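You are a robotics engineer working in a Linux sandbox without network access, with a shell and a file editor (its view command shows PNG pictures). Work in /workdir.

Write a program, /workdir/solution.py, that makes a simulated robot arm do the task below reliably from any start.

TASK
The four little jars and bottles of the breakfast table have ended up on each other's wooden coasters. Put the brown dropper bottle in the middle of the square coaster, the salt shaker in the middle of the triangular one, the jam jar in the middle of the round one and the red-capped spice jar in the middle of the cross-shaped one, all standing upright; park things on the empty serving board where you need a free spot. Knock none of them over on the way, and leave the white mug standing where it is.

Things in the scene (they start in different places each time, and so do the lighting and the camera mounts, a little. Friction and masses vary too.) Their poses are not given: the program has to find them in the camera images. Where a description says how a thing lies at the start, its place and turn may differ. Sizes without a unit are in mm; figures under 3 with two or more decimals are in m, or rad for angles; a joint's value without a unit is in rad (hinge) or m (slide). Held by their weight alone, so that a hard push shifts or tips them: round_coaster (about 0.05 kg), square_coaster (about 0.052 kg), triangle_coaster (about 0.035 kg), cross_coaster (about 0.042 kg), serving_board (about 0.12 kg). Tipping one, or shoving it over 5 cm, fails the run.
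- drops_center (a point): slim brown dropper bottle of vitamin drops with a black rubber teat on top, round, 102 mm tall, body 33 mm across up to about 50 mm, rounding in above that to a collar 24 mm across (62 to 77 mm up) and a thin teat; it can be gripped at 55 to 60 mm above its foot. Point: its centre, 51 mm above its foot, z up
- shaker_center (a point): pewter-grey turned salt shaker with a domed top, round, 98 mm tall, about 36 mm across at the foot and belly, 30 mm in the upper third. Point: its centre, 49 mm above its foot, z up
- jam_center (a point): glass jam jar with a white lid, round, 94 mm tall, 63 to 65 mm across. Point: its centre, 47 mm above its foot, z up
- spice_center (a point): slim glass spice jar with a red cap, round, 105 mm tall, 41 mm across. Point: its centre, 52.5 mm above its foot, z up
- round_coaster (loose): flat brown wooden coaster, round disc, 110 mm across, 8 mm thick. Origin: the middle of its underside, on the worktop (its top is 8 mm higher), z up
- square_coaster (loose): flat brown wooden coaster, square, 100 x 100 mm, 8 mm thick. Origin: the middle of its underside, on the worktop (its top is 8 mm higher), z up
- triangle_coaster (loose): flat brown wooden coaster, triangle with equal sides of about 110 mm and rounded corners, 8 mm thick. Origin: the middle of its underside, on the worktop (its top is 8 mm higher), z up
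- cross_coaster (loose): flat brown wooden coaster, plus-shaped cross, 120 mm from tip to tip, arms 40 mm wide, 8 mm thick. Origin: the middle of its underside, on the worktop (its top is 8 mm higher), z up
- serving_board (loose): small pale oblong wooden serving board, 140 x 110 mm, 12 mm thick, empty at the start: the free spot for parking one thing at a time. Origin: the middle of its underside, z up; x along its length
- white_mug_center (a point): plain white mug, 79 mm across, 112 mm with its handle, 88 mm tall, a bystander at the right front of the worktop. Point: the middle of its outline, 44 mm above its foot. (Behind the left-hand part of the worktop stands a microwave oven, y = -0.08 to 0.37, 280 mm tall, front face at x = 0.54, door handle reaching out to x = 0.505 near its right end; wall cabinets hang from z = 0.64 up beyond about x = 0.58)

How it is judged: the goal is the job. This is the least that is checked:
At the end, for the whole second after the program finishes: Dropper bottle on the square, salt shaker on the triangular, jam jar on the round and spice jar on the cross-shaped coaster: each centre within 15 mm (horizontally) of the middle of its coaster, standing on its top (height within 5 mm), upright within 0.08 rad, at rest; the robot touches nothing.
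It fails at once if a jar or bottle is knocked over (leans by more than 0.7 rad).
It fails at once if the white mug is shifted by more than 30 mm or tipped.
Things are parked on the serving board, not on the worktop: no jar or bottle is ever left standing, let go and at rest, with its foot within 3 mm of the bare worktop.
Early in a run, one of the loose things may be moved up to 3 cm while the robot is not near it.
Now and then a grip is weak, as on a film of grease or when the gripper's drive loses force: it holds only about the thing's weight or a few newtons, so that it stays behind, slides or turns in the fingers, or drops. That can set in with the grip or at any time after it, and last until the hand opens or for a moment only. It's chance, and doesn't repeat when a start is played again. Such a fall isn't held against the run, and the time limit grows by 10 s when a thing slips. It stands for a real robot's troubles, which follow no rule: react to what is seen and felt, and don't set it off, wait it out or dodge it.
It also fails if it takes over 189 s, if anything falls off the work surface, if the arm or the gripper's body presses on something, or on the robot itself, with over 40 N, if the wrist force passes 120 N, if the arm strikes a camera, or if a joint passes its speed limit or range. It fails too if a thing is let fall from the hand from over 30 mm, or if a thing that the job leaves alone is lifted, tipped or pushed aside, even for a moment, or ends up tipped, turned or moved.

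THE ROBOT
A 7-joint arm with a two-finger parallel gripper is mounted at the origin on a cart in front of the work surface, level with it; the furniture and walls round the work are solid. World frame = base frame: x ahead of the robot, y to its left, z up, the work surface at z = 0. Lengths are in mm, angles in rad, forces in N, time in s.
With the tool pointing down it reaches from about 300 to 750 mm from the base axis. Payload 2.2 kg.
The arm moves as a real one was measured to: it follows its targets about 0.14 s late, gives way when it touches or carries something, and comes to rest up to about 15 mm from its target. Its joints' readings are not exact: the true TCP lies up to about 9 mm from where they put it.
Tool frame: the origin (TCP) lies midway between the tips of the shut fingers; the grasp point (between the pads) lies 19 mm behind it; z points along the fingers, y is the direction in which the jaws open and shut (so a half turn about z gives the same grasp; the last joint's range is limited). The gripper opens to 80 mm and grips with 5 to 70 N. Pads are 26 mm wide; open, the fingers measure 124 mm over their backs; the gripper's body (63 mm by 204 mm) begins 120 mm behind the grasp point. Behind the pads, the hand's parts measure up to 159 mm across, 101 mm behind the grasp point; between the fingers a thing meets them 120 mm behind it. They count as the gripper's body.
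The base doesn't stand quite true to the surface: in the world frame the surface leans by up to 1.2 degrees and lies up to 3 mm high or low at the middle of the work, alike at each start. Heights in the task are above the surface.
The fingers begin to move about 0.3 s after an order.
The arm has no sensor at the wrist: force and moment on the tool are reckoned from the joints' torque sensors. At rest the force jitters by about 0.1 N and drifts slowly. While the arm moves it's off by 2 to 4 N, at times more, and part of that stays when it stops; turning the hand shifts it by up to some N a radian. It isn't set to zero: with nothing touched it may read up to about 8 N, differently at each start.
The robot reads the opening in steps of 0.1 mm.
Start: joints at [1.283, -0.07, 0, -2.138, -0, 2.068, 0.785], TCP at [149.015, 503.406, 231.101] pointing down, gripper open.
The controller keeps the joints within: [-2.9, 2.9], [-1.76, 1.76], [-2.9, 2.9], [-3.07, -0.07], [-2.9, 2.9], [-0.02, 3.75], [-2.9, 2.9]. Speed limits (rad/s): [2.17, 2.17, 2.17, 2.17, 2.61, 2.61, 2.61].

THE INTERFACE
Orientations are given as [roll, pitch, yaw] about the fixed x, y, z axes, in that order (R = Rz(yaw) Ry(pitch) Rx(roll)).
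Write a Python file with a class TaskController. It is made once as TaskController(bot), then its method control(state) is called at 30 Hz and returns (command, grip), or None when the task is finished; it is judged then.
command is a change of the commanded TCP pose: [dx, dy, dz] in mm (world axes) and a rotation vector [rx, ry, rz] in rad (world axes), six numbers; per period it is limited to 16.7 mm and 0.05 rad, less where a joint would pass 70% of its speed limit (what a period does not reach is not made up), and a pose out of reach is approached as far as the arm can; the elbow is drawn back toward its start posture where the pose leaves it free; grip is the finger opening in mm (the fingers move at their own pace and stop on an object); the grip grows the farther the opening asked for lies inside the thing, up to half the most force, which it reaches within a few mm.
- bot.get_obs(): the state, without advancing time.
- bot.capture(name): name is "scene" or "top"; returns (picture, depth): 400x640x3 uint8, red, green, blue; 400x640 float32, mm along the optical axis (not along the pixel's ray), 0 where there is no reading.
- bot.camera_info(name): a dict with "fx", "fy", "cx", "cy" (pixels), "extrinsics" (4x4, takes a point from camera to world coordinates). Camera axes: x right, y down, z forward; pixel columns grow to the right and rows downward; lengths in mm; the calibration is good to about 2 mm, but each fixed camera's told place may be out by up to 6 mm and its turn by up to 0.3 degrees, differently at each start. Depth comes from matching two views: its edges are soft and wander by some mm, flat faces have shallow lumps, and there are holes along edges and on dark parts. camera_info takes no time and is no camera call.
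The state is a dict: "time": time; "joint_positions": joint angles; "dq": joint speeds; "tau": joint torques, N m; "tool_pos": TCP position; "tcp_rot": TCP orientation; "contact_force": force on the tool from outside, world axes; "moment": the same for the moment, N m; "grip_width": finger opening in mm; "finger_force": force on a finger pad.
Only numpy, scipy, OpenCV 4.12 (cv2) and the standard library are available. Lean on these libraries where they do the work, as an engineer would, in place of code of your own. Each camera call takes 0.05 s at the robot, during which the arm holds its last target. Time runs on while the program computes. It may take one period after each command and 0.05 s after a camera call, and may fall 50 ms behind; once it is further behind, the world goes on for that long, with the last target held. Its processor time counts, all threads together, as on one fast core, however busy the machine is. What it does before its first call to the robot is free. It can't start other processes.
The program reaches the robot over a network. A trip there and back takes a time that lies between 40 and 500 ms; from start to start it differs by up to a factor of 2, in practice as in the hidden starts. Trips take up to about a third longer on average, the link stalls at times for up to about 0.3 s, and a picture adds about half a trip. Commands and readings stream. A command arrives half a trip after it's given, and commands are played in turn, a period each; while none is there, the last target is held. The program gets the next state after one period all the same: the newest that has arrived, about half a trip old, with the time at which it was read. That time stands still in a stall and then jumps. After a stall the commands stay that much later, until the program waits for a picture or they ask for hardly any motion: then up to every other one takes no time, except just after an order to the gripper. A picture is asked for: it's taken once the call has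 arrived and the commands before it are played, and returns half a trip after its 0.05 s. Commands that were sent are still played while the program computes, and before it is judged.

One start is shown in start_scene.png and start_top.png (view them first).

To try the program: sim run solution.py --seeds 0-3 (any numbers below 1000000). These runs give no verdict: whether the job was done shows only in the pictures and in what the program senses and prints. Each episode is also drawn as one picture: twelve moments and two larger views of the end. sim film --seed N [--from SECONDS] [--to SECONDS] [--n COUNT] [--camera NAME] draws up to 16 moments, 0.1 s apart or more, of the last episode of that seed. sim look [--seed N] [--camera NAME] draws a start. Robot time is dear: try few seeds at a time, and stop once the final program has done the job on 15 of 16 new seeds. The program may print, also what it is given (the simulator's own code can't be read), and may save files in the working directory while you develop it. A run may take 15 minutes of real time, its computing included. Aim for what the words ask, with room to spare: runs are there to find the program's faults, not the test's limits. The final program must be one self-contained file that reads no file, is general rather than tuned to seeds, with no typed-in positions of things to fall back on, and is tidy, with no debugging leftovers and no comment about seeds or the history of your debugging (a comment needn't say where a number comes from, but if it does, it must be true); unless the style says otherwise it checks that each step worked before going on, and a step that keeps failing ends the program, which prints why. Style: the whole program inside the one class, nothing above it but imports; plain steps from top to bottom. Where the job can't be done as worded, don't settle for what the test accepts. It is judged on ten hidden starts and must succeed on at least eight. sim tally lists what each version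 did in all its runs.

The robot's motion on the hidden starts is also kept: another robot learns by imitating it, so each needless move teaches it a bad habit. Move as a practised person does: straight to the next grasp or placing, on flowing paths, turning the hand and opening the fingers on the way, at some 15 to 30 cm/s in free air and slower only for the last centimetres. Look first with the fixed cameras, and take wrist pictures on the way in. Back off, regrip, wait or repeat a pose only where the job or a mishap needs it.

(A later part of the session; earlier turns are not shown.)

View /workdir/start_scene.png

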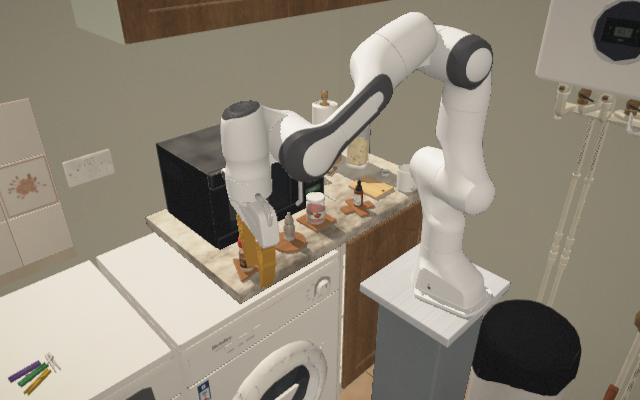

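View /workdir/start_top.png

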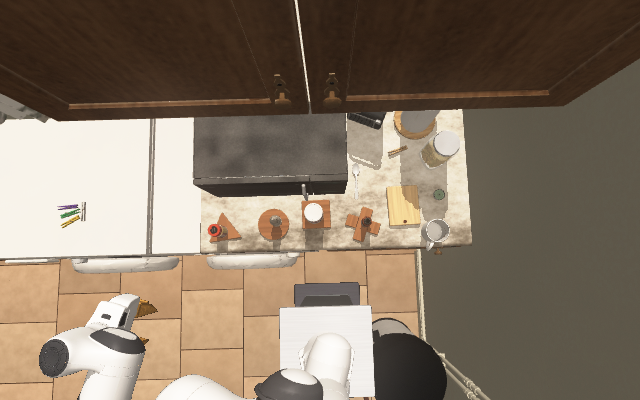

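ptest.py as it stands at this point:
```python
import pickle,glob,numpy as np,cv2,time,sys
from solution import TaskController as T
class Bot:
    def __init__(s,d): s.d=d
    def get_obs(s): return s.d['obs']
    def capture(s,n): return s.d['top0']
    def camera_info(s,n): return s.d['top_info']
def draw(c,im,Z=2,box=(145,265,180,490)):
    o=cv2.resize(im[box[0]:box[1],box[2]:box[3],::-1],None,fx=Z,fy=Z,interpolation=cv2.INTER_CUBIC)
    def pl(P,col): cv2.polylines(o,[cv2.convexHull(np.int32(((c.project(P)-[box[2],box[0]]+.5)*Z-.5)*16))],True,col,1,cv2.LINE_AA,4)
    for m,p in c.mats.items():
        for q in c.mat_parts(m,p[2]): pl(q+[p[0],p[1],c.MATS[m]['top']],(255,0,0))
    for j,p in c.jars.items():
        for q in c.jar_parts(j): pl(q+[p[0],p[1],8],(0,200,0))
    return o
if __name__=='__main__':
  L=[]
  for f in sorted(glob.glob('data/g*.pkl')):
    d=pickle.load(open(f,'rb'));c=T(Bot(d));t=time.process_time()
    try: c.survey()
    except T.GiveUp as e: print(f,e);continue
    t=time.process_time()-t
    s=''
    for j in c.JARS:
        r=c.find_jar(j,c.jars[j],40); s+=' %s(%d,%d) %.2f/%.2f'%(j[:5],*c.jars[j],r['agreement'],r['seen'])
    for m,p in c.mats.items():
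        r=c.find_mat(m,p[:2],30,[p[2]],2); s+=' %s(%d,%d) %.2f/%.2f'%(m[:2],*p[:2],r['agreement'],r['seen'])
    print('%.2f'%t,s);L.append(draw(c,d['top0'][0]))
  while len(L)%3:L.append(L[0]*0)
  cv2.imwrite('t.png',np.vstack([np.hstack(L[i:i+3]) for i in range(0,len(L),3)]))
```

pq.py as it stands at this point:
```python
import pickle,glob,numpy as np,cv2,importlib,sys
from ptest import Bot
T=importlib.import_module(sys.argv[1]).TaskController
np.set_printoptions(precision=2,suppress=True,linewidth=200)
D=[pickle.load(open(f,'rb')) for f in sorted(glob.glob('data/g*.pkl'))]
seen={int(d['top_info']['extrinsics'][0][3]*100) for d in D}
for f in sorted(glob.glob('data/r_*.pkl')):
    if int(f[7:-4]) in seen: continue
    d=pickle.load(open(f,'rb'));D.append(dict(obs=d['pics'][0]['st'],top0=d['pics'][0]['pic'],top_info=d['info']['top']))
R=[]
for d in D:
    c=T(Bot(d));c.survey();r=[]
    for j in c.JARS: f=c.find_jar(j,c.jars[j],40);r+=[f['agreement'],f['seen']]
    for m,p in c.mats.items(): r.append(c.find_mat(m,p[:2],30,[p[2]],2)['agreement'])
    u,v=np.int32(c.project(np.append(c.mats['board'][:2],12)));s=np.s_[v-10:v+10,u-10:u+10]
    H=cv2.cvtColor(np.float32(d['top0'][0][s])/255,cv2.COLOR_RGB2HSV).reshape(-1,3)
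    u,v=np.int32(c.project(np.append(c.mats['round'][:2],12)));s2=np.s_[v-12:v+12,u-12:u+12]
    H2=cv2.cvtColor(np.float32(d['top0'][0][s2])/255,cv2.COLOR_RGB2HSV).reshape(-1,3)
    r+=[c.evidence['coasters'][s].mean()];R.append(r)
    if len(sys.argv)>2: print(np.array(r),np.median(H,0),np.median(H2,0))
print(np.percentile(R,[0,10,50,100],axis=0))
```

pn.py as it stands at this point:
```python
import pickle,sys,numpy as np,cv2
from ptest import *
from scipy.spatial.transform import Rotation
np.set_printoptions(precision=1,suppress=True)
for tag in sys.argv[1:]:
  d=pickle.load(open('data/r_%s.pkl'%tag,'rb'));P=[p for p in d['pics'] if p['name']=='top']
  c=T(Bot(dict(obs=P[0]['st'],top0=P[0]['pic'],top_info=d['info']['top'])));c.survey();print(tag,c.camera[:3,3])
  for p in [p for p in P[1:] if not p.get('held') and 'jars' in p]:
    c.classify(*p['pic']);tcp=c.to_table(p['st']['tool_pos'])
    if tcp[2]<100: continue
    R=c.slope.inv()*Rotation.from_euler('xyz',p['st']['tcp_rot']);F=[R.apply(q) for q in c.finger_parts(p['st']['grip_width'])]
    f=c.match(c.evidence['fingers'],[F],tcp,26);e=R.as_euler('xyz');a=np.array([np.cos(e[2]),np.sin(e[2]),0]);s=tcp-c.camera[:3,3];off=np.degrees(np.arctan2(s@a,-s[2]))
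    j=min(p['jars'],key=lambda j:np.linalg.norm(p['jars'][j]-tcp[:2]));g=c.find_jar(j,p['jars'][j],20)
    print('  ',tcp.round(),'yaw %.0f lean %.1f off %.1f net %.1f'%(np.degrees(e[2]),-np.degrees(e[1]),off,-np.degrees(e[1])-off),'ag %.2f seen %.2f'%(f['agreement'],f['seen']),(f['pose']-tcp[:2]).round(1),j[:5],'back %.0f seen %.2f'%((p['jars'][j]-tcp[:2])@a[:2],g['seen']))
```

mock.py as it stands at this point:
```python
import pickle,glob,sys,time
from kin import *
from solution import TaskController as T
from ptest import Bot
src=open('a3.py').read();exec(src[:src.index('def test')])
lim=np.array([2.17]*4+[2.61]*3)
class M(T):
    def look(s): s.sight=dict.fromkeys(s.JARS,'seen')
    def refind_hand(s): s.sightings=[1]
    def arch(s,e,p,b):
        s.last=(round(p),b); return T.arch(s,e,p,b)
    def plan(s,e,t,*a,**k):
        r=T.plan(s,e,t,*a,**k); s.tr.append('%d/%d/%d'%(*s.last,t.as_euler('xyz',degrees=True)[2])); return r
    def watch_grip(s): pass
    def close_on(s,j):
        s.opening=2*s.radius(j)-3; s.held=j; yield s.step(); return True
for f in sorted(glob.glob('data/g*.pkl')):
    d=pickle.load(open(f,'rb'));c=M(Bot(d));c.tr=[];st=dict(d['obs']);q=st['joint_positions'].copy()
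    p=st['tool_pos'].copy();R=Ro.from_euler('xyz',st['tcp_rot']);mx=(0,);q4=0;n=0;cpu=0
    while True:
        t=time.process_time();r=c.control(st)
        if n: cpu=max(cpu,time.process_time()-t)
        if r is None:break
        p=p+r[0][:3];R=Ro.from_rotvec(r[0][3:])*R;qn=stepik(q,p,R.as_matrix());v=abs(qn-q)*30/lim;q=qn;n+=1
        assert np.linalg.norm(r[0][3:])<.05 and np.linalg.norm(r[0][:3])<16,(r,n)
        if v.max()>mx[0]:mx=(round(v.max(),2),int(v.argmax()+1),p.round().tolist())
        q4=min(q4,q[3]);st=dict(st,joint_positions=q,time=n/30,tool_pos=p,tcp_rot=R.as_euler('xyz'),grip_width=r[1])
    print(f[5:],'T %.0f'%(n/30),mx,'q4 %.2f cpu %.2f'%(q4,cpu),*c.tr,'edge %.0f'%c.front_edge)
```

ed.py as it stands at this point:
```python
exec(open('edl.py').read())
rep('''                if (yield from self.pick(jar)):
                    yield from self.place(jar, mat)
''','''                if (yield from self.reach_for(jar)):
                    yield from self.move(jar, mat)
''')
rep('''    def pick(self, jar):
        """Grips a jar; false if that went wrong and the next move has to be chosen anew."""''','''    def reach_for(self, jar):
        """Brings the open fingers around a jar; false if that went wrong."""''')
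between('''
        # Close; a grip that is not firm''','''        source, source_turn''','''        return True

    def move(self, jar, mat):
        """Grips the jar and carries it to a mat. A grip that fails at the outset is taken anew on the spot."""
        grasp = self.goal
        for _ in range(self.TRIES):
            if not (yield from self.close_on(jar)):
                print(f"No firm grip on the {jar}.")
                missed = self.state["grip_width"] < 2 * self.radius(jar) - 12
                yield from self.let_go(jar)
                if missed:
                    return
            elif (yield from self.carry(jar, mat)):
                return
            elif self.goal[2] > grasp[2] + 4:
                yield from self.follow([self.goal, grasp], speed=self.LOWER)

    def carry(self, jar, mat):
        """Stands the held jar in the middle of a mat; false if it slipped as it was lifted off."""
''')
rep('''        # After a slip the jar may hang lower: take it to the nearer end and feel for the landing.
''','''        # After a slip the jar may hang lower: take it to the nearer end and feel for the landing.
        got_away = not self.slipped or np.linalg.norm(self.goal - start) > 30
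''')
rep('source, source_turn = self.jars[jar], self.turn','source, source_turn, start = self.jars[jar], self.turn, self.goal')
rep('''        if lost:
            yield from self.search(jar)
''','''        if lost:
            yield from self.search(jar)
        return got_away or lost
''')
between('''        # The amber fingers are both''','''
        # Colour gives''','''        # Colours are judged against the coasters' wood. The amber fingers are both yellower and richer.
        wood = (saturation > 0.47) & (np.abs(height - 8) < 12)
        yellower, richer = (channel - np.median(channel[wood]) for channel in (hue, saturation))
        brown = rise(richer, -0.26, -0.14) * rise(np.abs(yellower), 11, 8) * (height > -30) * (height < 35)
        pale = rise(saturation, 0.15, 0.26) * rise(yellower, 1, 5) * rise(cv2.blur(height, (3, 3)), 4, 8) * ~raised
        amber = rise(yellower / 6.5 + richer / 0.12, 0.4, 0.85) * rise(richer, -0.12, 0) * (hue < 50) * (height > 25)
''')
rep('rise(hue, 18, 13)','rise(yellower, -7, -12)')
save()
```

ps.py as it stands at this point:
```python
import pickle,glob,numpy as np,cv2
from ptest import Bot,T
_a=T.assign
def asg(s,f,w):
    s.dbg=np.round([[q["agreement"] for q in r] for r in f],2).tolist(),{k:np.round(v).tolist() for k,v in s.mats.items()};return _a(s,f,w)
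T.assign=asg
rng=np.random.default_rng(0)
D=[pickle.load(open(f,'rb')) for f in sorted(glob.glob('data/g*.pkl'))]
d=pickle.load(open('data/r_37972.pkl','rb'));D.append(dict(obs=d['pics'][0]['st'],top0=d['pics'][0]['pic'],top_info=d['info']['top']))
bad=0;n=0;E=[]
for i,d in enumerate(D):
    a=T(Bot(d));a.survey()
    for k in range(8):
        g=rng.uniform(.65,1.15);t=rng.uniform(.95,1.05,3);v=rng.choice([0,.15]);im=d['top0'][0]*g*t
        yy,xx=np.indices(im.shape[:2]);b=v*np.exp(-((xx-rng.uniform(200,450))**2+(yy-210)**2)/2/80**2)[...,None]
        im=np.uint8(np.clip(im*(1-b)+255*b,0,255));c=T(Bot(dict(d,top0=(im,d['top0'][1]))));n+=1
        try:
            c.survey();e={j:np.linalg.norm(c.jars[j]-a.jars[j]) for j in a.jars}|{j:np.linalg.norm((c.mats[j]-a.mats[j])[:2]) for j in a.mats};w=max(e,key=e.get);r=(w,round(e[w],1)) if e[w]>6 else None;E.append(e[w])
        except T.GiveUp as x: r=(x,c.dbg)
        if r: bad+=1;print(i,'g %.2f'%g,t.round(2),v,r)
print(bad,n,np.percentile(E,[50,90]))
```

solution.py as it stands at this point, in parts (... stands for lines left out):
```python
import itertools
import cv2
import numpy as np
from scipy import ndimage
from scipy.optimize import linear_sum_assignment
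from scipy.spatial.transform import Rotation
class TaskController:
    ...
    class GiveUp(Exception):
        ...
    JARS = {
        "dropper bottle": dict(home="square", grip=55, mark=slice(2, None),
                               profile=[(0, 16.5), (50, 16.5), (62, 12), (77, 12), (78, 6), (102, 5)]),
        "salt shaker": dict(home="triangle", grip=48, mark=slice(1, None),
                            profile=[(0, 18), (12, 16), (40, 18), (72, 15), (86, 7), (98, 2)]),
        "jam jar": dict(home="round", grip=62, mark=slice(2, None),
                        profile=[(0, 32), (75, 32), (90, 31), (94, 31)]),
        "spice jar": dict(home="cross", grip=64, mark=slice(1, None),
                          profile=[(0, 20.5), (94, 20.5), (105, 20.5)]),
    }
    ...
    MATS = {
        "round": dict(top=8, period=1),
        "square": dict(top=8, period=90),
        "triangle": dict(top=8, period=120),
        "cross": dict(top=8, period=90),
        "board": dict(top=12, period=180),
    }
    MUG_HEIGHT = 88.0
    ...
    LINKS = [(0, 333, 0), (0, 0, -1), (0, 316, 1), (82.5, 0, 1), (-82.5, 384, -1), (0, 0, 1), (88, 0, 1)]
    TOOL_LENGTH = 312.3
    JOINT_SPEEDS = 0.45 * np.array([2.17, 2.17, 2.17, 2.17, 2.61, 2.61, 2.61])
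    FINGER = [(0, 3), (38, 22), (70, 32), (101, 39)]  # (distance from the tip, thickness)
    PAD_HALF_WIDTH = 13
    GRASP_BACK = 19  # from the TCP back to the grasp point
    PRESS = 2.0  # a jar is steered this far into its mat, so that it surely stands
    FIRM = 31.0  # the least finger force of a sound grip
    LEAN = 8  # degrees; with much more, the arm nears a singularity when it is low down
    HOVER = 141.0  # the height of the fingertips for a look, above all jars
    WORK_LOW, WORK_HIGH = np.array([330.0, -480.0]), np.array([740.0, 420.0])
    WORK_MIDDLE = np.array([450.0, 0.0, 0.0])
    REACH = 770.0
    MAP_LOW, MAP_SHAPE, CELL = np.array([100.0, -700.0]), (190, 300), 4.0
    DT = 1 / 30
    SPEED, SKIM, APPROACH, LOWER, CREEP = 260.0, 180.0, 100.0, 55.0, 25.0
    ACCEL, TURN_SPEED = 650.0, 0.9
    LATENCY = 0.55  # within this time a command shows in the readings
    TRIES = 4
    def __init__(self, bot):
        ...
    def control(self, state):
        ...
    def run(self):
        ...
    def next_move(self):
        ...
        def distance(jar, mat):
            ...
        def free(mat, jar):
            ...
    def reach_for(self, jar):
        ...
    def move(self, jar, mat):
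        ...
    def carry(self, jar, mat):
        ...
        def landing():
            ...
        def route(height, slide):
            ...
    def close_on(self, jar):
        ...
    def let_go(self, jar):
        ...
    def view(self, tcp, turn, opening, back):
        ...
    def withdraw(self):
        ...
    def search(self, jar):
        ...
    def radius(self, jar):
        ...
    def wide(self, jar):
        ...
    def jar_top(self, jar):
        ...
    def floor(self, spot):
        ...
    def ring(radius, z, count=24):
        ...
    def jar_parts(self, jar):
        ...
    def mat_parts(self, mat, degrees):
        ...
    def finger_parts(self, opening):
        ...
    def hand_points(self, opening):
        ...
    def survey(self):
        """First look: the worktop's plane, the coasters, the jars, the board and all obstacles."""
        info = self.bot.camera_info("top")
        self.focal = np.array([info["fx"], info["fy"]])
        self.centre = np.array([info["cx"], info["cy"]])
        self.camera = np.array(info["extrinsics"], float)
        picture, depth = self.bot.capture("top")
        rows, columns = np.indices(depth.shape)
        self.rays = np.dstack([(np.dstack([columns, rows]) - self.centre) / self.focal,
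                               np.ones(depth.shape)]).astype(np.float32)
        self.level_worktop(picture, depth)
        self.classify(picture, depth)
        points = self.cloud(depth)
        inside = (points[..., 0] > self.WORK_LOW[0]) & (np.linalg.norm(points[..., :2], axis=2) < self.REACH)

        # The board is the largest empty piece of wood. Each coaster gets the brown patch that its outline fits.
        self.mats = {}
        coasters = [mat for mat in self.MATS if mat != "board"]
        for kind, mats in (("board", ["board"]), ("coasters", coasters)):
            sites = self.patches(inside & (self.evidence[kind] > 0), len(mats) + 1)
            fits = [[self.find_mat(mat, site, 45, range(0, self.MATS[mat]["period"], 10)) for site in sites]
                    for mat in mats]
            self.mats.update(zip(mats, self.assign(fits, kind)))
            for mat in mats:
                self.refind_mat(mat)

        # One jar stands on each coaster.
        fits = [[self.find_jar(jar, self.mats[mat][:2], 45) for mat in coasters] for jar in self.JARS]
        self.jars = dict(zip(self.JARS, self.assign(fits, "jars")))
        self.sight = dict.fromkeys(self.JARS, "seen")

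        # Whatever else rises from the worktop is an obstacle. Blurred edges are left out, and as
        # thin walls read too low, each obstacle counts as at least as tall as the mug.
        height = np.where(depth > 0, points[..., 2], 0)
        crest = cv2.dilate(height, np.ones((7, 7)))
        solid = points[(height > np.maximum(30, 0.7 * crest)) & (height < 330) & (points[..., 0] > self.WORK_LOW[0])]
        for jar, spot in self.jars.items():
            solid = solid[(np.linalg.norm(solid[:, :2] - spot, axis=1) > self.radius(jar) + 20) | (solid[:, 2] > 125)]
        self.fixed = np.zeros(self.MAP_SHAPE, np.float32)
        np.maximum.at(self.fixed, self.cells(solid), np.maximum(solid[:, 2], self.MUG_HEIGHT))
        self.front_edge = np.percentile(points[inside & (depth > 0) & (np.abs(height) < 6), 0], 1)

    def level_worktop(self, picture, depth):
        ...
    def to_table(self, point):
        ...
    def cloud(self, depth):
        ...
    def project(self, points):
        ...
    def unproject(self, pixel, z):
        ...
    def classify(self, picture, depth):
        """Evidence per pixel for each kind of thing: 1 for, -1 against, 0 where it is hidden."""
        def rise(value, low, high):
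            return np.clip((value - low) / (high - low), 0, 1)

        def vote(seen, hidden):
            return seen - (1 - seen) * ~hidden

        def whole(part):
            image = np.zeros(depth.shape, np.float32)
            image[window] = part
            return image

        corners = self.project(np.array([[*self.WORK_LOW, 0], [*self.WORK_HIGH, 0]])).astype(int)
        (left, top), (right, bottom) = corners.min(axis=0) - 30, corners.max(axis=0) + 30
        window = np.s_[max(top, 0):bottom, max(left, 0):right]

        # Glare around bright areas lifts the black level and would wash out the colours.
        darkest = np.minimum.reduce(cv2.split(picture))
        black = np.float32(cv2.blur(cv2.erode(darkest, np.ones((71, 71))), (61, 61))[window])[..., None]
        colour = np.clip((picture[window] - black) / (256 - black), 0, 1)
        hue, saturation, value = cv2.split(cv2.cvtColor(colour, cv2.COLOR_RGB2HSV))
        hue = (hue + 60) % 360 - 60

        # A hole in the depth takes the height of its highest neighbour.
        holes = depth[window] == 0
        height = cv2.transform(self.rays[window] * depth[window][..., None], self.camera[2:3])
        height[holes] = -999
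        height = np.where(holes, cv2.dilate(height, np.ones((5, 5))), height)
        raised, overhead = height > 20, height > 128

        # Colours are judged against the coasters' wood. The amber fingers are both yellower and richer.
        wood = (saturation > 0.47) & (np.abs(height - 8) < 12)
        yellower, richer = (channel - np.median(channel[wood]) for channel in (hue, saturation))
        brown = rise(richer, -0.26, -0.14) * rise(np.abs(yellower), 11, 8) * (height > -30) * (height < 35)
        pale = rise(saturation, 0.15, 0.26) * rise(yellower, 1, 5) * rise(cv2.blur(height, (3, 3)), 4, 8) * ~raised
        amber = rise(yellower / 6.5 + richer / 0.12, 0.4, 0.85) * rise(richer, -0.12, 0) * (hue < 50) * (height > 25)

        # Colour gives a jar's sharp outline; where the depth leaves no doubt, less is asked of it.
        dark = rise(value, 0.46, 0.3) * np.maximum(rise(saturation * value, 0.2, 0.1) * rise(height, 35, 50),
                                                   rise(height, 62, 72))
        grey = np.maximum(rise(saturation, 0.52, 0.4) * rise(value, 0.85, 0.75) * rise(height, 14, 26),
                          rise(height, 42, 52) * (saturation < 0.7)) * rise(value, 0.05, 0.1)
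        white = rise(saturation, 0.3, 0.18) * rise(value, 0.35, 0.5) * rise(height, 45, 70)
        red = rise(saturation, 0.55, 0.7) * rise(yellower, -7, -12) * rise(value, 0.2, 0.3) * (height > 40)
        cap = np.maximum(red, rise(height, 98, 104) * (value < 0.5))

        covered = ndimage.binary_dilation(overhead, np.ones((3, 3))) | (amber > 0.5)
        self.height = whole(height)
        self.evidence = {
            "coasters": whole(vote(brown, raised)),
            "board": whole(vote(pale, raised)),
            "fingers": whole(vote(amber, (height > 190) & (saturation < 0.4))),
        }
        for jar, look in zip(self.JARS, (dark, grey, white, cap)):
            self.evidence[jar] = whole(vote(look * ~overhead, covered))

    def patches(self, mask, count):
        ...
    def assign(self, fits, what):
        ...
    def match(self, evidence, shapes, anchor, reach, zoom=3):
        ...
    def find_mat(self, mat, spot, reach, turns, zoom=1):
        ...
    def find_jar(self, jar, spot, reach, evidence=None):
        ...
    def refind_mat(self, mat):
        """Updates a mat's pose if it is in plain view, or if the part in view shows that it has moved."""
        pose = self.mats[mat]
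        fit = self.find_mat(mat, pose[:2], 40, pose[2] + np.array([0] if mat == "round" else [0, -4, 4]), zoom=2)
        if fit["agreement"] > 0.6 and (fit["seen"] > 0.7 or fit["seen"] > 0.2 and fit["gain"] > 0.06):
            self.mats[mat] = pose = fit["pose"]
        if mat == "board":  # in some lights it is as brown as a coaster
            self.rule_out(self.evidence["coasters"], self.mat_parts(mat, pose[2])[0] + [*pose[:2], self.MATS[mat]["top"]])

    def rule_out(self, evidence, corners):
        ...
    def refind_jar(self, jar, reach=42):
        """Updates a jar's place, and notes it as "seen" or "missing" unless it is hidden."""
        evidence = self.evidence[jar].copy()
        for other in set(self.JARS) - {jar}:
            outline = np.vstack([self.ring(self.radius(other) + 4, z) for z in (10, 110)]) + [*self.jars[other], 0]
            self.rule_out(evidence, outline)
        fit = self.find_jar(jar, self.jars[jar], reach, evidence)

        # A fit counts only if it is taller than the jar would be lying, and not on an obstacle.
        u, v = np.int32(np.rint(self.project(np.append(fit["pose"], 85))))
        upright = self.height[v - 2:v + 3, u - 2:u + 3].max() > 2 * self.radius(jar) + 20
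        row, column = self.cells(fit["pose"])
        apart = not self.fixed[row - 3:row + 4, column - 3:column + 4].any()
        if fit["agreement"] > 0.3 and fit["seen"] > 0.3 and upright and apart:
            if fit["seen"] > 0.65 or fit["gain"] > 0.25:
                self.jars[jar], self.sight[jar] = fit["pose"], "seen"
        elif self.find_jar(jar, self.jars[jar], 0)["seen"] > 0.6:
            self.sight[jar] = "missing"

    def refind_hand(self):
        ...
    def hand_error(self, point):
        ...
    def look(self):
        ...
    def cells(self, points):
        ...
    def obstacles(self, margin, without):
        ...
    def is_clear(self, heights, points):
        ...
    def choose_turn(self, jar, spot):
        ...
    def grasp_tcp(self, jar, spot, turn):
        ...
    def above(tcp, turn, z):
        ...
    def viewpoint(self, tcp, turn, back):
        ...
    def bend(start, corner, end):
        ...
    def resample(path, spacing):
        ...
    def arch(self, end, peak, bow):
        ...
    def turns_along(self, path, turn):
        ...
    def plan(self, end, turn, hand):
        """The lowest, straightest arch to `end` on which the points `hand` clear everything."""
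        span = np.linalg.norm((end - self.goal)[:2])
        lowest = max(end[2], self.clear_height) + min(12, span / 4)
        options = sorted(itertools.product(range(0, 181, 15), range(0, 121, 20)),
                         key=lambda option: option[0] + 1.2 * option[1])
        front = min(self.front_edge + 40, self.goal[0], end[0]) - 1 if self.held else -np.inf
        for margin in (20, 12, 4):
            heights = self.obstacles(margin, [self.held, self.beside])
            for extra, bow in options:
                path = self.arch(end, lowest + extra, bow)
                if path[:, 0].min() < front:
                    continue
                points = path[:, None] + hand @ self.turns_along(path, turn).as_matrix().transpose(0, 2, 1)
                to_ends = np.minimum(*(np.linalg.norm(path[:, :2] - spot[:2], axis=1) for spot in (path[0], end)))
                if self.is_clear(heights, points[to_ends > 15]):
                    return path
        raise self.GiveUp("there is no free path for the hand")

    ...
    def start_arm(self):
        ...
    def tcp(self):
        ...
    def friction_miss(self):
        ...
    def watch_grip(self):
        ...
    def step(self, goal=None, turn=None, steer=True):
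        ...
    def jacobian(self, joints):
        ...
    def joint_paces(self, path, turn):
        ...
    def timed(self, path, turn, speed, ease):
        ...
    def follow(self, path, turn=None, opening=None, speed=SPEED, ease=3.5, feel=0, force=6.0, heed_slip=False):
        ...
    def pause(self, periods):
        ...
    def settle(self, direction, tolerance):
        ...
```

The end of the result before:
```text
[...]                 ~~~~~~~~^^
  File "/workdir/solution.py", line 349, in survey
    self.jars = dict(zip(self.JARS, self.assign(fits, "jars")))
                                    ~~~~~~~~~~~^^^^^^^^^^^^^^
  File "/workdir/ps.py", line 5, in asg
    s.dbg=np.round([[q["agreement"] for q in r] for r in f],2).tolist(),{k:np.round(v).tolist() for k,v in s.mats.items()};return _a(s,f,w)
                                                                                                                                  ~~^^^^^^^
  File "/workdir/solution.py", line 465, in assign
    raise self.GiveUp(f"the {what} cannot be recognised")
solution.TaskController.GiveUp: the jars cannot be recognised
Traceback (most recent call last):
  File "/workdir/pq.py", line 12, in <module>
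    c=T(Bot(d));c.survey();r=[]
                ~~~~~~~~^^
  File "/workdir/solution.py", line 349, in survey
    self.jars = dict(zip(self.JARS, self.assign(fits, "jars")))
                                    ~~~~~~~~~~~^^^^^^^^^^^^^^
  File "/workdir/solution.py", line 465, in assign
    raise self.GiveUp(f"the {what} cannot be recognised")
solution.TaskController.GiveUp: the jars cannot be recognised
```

```bash
cd /workdir && cat > pe.py <<'E'
import pickle,glob,numpy as np,cv2,sys
from ptest import Bot,T
D=[pickle.load(open(f,'rb')) for f in sorted(glob.glob('data/g*.pkl'))]
for t in (37972,37241,37579,35663):
    d=pickle.load(open('data/r_%d.pkl'%t,'rb'));D.append(dict(obs=d['pics'][0]['st'],top0=d['pics'][0]['pic'],top_info=d['info']['top']))
L=[]
for i,d in enumerate(D):
    c=T(Bot(d))
    try:c.survey()
    except T.GiveUp as e: print(i,e,c.mats)
    c.classify(*d['top0']);s=np.s_[140:270,180:500]
    L.append(np.vstack([d['top0'][0][s][...,::-1],np.dstack([np.uint8((c.evidence[k][s]+1)*127) for k in('board','coasters','coasters')])]))
cv2.imwrite('t.png',np.vstack([np.hstack(L[i:i+6]) for i in range(0,len(L),6)]))
E
python3 pe.py
```

View /workdir/t.png

```text
20 the jars cannot be recognised {'board': array([ 444.18416456, -345.09735362,  140.        ]), 'round': array([458.24494638, 337.91982653,   0.        ]), 'square': array([ 423.92486613, -119.50701631,   24.        ]), 'triangle': array([ 471.89997552, -559.07544339,   30.        ]), 'cross': array([450.40875536, 169.89816844,  14.        ])}
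```

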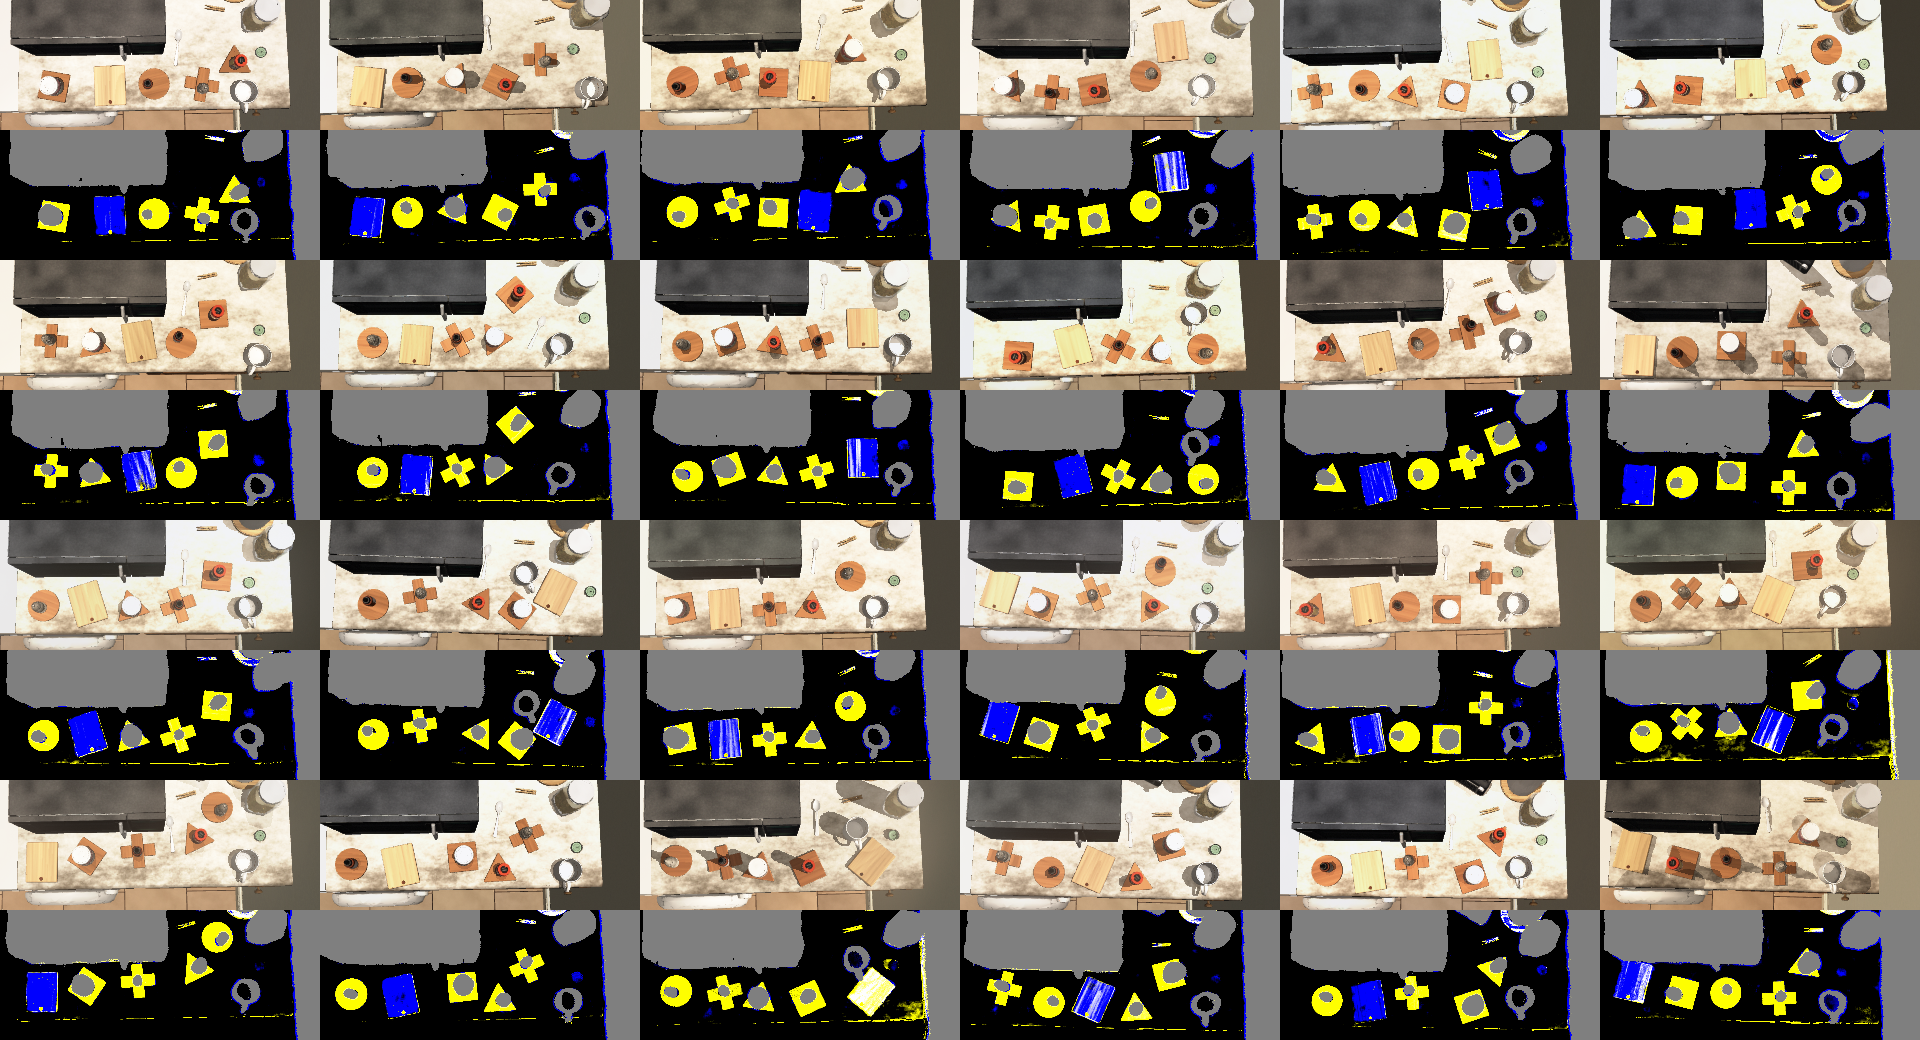

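```bash
cd /workdir && cat > ed.py <<'E'
exec(open('edl.py').read())
between('''        darkest = np.minimum''','''        hue, saturation, value =''','''        darkest = np.minimum.reduce(cv2.split(picture))
        light = np.float32(cv2.mean(picture[window], np.uint8(darkest[window] > np.percentile(darkest[window], 75)))[:3])
        black = cv2.blur(cv2.erode(darkest, np.ones((71, 71))), (61, 61))[window][..., None] * (light / light.min())
        colour = np.clip((picture[window] - black) / (256 - black), 0, 1)
''')
rep('rise(richer, -0.26, -0.14)','rise(richer, -0.24, -0.13)')
rep('''inside = (points[..., 0] > self.WORK_LOW[0]) & (np.linalg.norm(points[..., :2], axis=2) < self.REACH)
''','''inside = np.all(points[..., :2] > self.WORK_LOW, axis=2) & (np.linalg.norm(points[..., :2], axis=2) < self.REACH)
        laden = cv2.dilate(self.height, cv2.getStructuringElement(cv2.MORPH_ELLIPSE, (41, 41))) > 60
''')
rep('''        for kind, mats in (("board", ["board"]), ("coasters", coasters)):
            sites = self.patches(inside & (self.evidence[kind] > 0), len(mats) + 1)''','''        for kind, mats, zone in (("board", ["board"], inside), ("coasters", coasters, inside & laden)):
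            sites = self.patches(zone & (self.evidence[kind] > 0) & (self.height > 3), len(mats) + 1)''')
rep("# The board is the largest empty piece of wood. Each coaster gets the brown patch that its outline fits.","# First the board, then the coasters: each gets the patch of its colour that its outline fits.")
save()
E
python3 ed.py; python3 pe.py; sed -i "s/^d=pickle.load(open('data\/r_37972.pkl','rb'));D.append/for t in (37972,37241,37579,35663): d=pickle.load(open('data\/r_%d.pkl'%t,'rb'));D.append/" ps.py; OMP_NUM_THREADS=1 python3 ps.py;  python3 pq.py solution; python3 pn.py 35752 37972 35663| cut -c1-130
```

View /workdir/t.png

```text
0 192 [0.86383135 1.75429257]
[[ 0.78  0.72  0.78  0.81  0.94  0.89  0.9   0.84  0.78  0.9   0.81  0.75  0.84 -1.  ]
 [ 0.86  0.75  0.86  0.83  0.95  0.9   0.92  0.86  0.82  0.92  0.85  0.84  0.88 -1.  ]
 [ 0.9   0.78  0.96  0.88  0.97  0.92  0.96  0.88  0.87  0.95  0.92  0.91  0.92 -1.  ]
 [ 0.98  0.84  1.    0.95  0.99  0.95  0.99  0.92  0.93  0.98  0.97  0.98  0.96 -1.  ]]
35752 [ 343.3  -45.7 1394.5]
   [451.  14. 132.] yaw -0 lean 18.7 off 4.9 net 13.8 ag 0.98 seen 0.42 [-4.   1.3] salt  back 11 seen 0.94
   [ 428. -189.  139.] yaw -15 lean 18.8 off 5.4 net 13.4 ag 0.95 seen 0.41 [-1.6  1.6] spice back 1 seen 0.60
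   [ 426. -191.  138.] yaw -15 lean 18.1 off 5.3 net 12.8 ag 0.93 seen 0.38 [-0.6  2.1] spice back 3 seen 0.56
   [474. 332. 135.] yaw 4 lean 19.2 off 7.1 net 12.1 ag 0.69 seen 0.23 [-8.2 -0.7] salt  back 3 seen 0.34
   [ 519. -211.  145.] yaw -12 lean 7.4 off 9.4 net -2.0 ag 0.00 seen 0.00 [-21.3  23.8] dropp back 59 seen 0.00
   [432. 195. 125.] yaw 3 lean 17.7 off 4.6 net 13.1 ag 0.89 seen 0.34 [-5.8 -0.6] jam j back -3 seen 0.62
   [475. 335. 139.] yaw 4 lean 19.3 off 7.2 net 12.1 ag 0.67 seen 0.23 [-7.8 -2.3] dropp back 2 seen 0.28
   [351. 145. 191.] yaw 2 lean 7.8 off 0.7 net 7.1 ag 0.63 seen 0.02 [-3.   0.1] dropp back 80 seen 0.79
37972 [ 355.4  -25.  1383.3]
   [420. 344. 142.] yaw 4 lean 19.2 off 4.2 net 15.0 ag 0.91 seen 0.47 [-8.1 -6. ] salt  back 33 seen 0.89
   [407.  48. 145.] yaw 2 lean 17.5 off 2.5 net 15.0 ag 0.91 seen 0.48 [-5.8 -3.6] jam j back 18 seen 0.94
   [ 376. -310.  141.] yaw -12 lean 13.7 off 3.7 net 10.0 ag 0.82 seen 0.14 [-2.1 -0.2] salt  back 77 seen 0.90
   [ 381. -317.  138.] yaw -12 lean 12.9 off 3.9 net 9.0 ag 0.80 seen 0.11 [-1.1 -0.5] salt  back 73 seen 0.92
   [ 381. -340.  138.] yaw 8 lean 12.8 off -0.9 net 13.7 ag 0.86 seen 0.22 [-0.4 -0.2] salt  back 75 seen 0.89
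   [429. 168. 143.] yaw 2 lean 18.9 off 3.8 net 15.1 ag 0.91 seen 0.45 [-6.9 -4.7] dropp back 23 seen 0.78
   [ 406. -117.  140.] yaw -8 lean 17.5 off 2.9 net 14.6 ag 0.94 seen 0.46 [-3.7 -1.5] spice back 21 seen 0.88
   [ 370. -323.  141.] yaw -13 lean 13.6 off 3.7 net 9.9 ag 0.82 seen 0.14 [-1.5 -0.1] dropp back 76 seen 0.80
   [ 373. -112.  139.] yaw -10 lean 14.7 off 1.5 net 13.3 ag 0.89 seen 0.38 [-4.7 -1.5] dropp back 52 seen 0.81
35663 [ 340.4  -22.  1394.3]
   [399. 192. 143.] yaw 2 lean 18.4 off 3.0 net 15.4 ag 0.92 seen 0.48 [-2.8 -0.8] spice back 29 seen 0.88
   [403. 191. 138.] yaw 3 lean 17.8 off 3.3 net 14.5 ag 0.92 seen 0.45 [-2.6 -1.7] spice back 26 seen 0.84
   [402. 194. 138.] yaw 3 lean 17.8 off 3.3 net 14.5 ag 0.82 seen 0.44 [-2.8 -0.8] spice back 27 seen 0.88
   [403. 191. 139.] yaw 3 lean 17.9 off 3.3 net 14.5 ag 0.79 seen 0.45 [-2.6 -1.7] spice back 26 seen 0.87
   [423.  24. 140.] yaw -1 lean 17.8 off 3.7 net 14.0 ag 0.86 seen 0.44 [-2.6 -0.6] dropp back 25 seen 0.87
   [ 472. -237.  140.] yaw -16 lean 13.5 off 8.4 net 5.2 ag 0.51 seen 0.03 [-1.5  2.7] jam j back 77 seen 0.87
   [ 405. -157.  144.] yaw -14 lean 18.9 off 4.3 net 14.6 ag 0.95 seen 0.48 [-0.7  1.8] salt  back 27 seen 0.91
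   [428. 341. 140.] yaw 4 lean 20.2 off 5.2 net 15.1 ag 0.89 seen 0.46 [-1.7 -4. ] spice back 48 seen 0.88
   [ 373. -153.  139.] yaw -13 lean 17.0 off 2.9 net 14.1 ag 0.94 seen 0.44 [-2.5  1.4] spice back 57 seen 0.91
```

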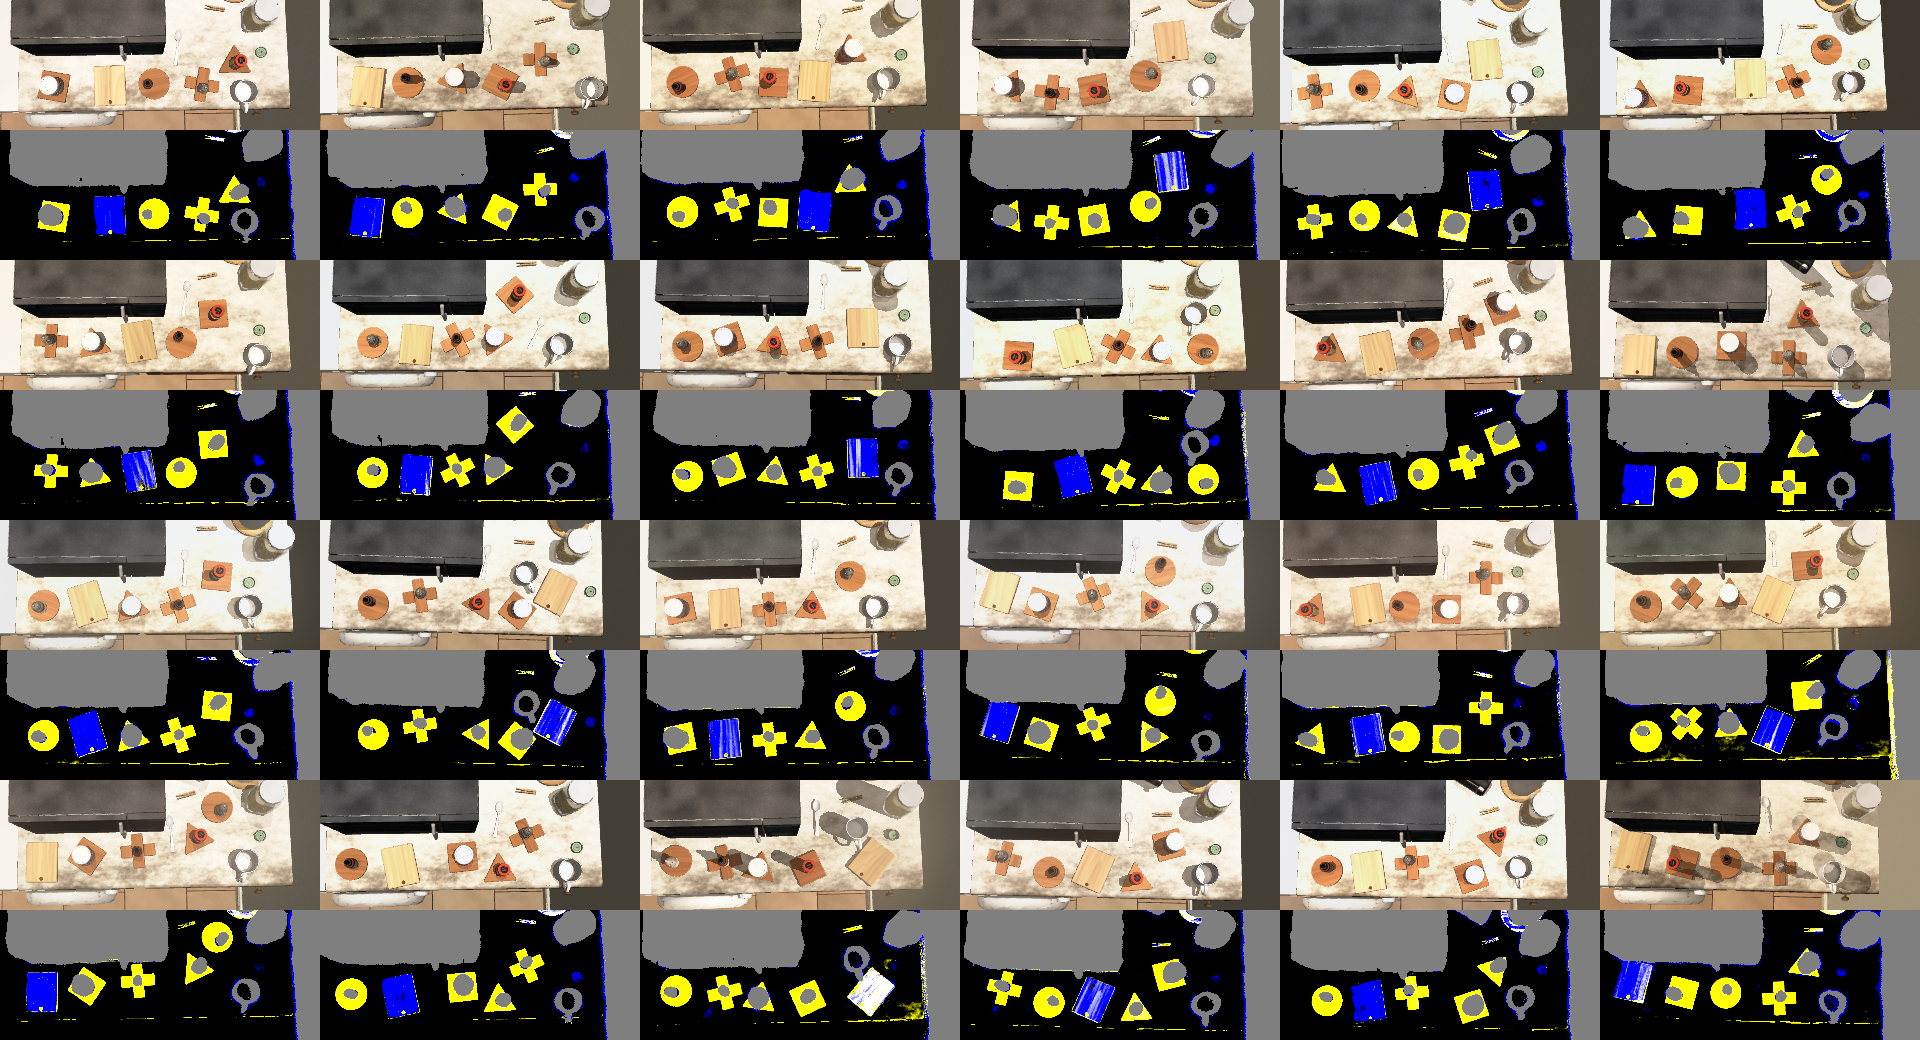

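```bash
cd /workdir && cat > ed.py <<'E'
exec(open('edl.py').read())
between('''        light = np.float32(''','''        black = cv2''','''        bright = darkest[window] >= np.percentile(darkest[window], 75)
        light = np.float32(cv2.mean(picture[window], np.uint8(bright))[:3])
''')
between('''        solid = points[(height''','''        self.front_edge''','''        solid = (height > np.maximum(30, 0.7 * crest)) & (height < 330) & (points[..., 0] > self.WORK_LOW[0])
        for jar, spot in self.jars.items():
            solid[solid] = ((np.linalg.norm(points[solid, :2] - spot, axis=1) > self.radius(jar) + 20)
                            | (height[solid] > 125))
        self.clutter = cv2.dilate(np.uint8(solid), np.ones((7, 7))) > 0
        self.fixed = np.zeros(self.MAP_SHAPE, np.float32)
        np.maximum.at(self.fixed, self.cells(points[solid]), np.maximum(height[solid], self.MUG_HEIGHT))
''')
rep('''        evidence = self.evidence[jar].copy()
''','''        evidence = np.minimum(self.evidence[jar], ~self.clutter)
''')
rep(", and not on an obstacle.",".")
rep('''        row, column = self.cells(fit["pose"])
        apart = not self.fixed[row - 3:row + 4, column - 3:column + 4].any()
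''','')
rep(' and upright and apart:',' and upright:')
rep('''        if mat == "board":  # in some lights it is as brown as a coaster
            self.rule_out(self.evidence["coasters"], self.mat_parts(mat, pose[2])[0] + [*pose[:2], self.MATS[mat]["top"]])
''','''        if mat == "board":  # in some lights it is as brown as a coaster
            outline = self.mat_parts(mat, pose[2])[0] + [*pose[:2], self.MATS[mat]["top"]]
            self.rule_out(self.evidence["coasters"], outline)
''')
save()
E
python3 ed.py; awk 'length>120{print FILENAME":"FNR": "length}' solution.py
cat > inj_tail.py <<'E'

Logged = TaskController
class TaskController(Logged):
    n=0; fake=False
    def control(s, st):
        if s.fake: st=dict(st,grip_width=s.opening,finger_force=0.0) if s.held and st['time']>s.t0+.6 else st
        r=Logged.control(s,st)
        if s.fake and not s.held: s.fake=False
        if r is not None and s.fake: r=(r[0],60.0 if s.held!='jam jar' else 80.)
        return r
    def watch_grip(s):
        if s.fake and s.state['time']<=s.t0+.6: return
        Logged.watch_grip(s)
    def carry(s,jar,mat):
        s.n+=1
        if s.n==2:
            s.say('INJECT stays behind'); s.fake=True; s.t0=s.state['time']+.3
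            for _ in range(9): yield s.step(steer=False)
        r=yield from Logged.carry(s,jar,mat)
        if s.n==1:
            j,m=Base.next_move(s); s.jars[j]=s.jars[j]+[10,-26]; s.mats[m]=s.mats[m]+[20,20,0]; s.say('INJECT moved',j,m)
        if s.n==3:
            j,m=Base.next_move(s); s.jars[j]=s.jars[j]+[0,-55]; s.say('INJECT far',j)
        return r
E
cat solution.py dbg_tail.py inj_tail.py > inj.py; OMP_NUM_THREADS=1 python3 mock.py | grep -c ^All; sim run inj.py --seeds 24
```

```text
solution.py:334: 121
20
seed 24: ran (56.59 s, 0.31 s of it while the program computed)
  peaks (forces smoothed over 0.04 s; joint_speed as a share of its limit): {'wrist_N': 5.92, 'joint_speed': 0.36}
  printed:
    tag 37156
    0.0 MOVE spice jar [423. 322.] board [439.  18. 174.]
    3.2   look {} 
    3.2   hand (-10.9+7.5j) at [383. 327. 141.] miss [0.9 3.  1.1]
    5.7   closed True 38.3 35.0 err [ 1.5  0.8 -0.1]
    9.0   look {} {'spice jar': 'hidden'}
    9.3   opened err [3.1 0.4 2.1]
    9.3 INJECT moved salt shaker triangle
    9.3 MOVE salt shaker [ 445. -175.] triangle [444. 339. 100.]
    11.7   look {'salt shaker': [-9.7, 24.3], 'spice jar': [5.0, 4.0], 'triangle': [-19.1, -19.7, 0.0]} 
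    11.7   hand None at [ 414. -168.  141.] miss [3.  1.6 2. ]
    14.6   closed True 28.7 35.0 err [ 0.6 -0.7 -0.6]
    14.6 INJECT stays behind
    The grip on the salt shaker is slipping.
    16.3   look {} {'salt shaker': 'hidden'}
    16.6   opened err [1.5 4.7 4.6]
    Looking for the salt shaker.
    18.0   look {'salt shaker': [-2.2, 2.2]} 
    18.0   hand (-7.8+12.5j) at [ 392. -121.  147.] miss [ 6.6  2.7 -3. ]
    18.0 MOVE salt shaker [ 436. -146.] triangle [425. 319. 100.]
    19.1   look {} 
    19.1   hand (-8+12.2j) at [ 405. -140.  141.] miss [-3.9  1.9  1.4]
    21.6   closed True 29.2 35.0 err [ 0.4 -0.3  1.4]
    26.1   look {} {'salt shaker': 'hidden'}
    26.4   opened err [ 1.7 -0.2  1.4]
    26.4 INJECT far jam jar
    26.4 MOVE jam jar [451. 105.] round [ 443. -142.    0.]
    28.9   look {'salt shaker': [2.2, 5.1], 'jam jar': [0.4, 42.3]} 
    28.9   hand (-10+10.9j) at [424. 120. 141.] miss [ 3.3  6.9 -3.3]
    31.7   closed True 60.6 34.9 err [ 2.9 -1.2  1.4]
    35.1   look {'salt shaker': [-2.6, -4.1]} {'jam jar': 'hidden'}
    35.4   opened err [ 3.4 -0.1  2.5]
    35.4 MOVE dropper bottle [ 521. -255.] square [445. 160.  -4.]
    37.4   look {} 
    37.4   hand None at [ 440. -247.  141.] miss [ 1.6  3.6 -1.4]
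    40.3   closed True 29.4 35.0 err [2.1 0.4 0.1]
    44.4   look {'salt shaker': [0.7, -2.4]} {'dropper bottle': 'hidden'}
    44.6   opened err [2.4 1.  0.9]
    44.6 MOVE spice jar [444.  22.] cross [ 528. -254.    4.]
    46.8   look {} 
    46.8   hand (-8.9+10.9j) at [415.  22. 141.] miss [ 3.5  7.2 -1. ]
    49.1   closed True 38.3 35.0 err [-0.1 -0.9  1. ]
    52.8   look {} {'spice jar': 'hidden'}
    53.1   opened err [0.7 1.3 2.5]
    55.1   look {'salt shaker': [0.6, -2.2], 'spice jar': [2.5, 2.5]} 
    55.1   hand None at [ 451. -233.  141.] miss [ 8.2 -0.6 -4. ]
    All four stand on their coasters.
    55.1 END {'dropper bottle': [-0.2, -0.4], 'salt shaker': [0.3, -0.4], 'jam jar': [-1.1, 1.1], 'spice jar': [2.5, 2.5]}
seed 24 drawn, picture: /workdir/pics/film_42_24.png
1 run
```

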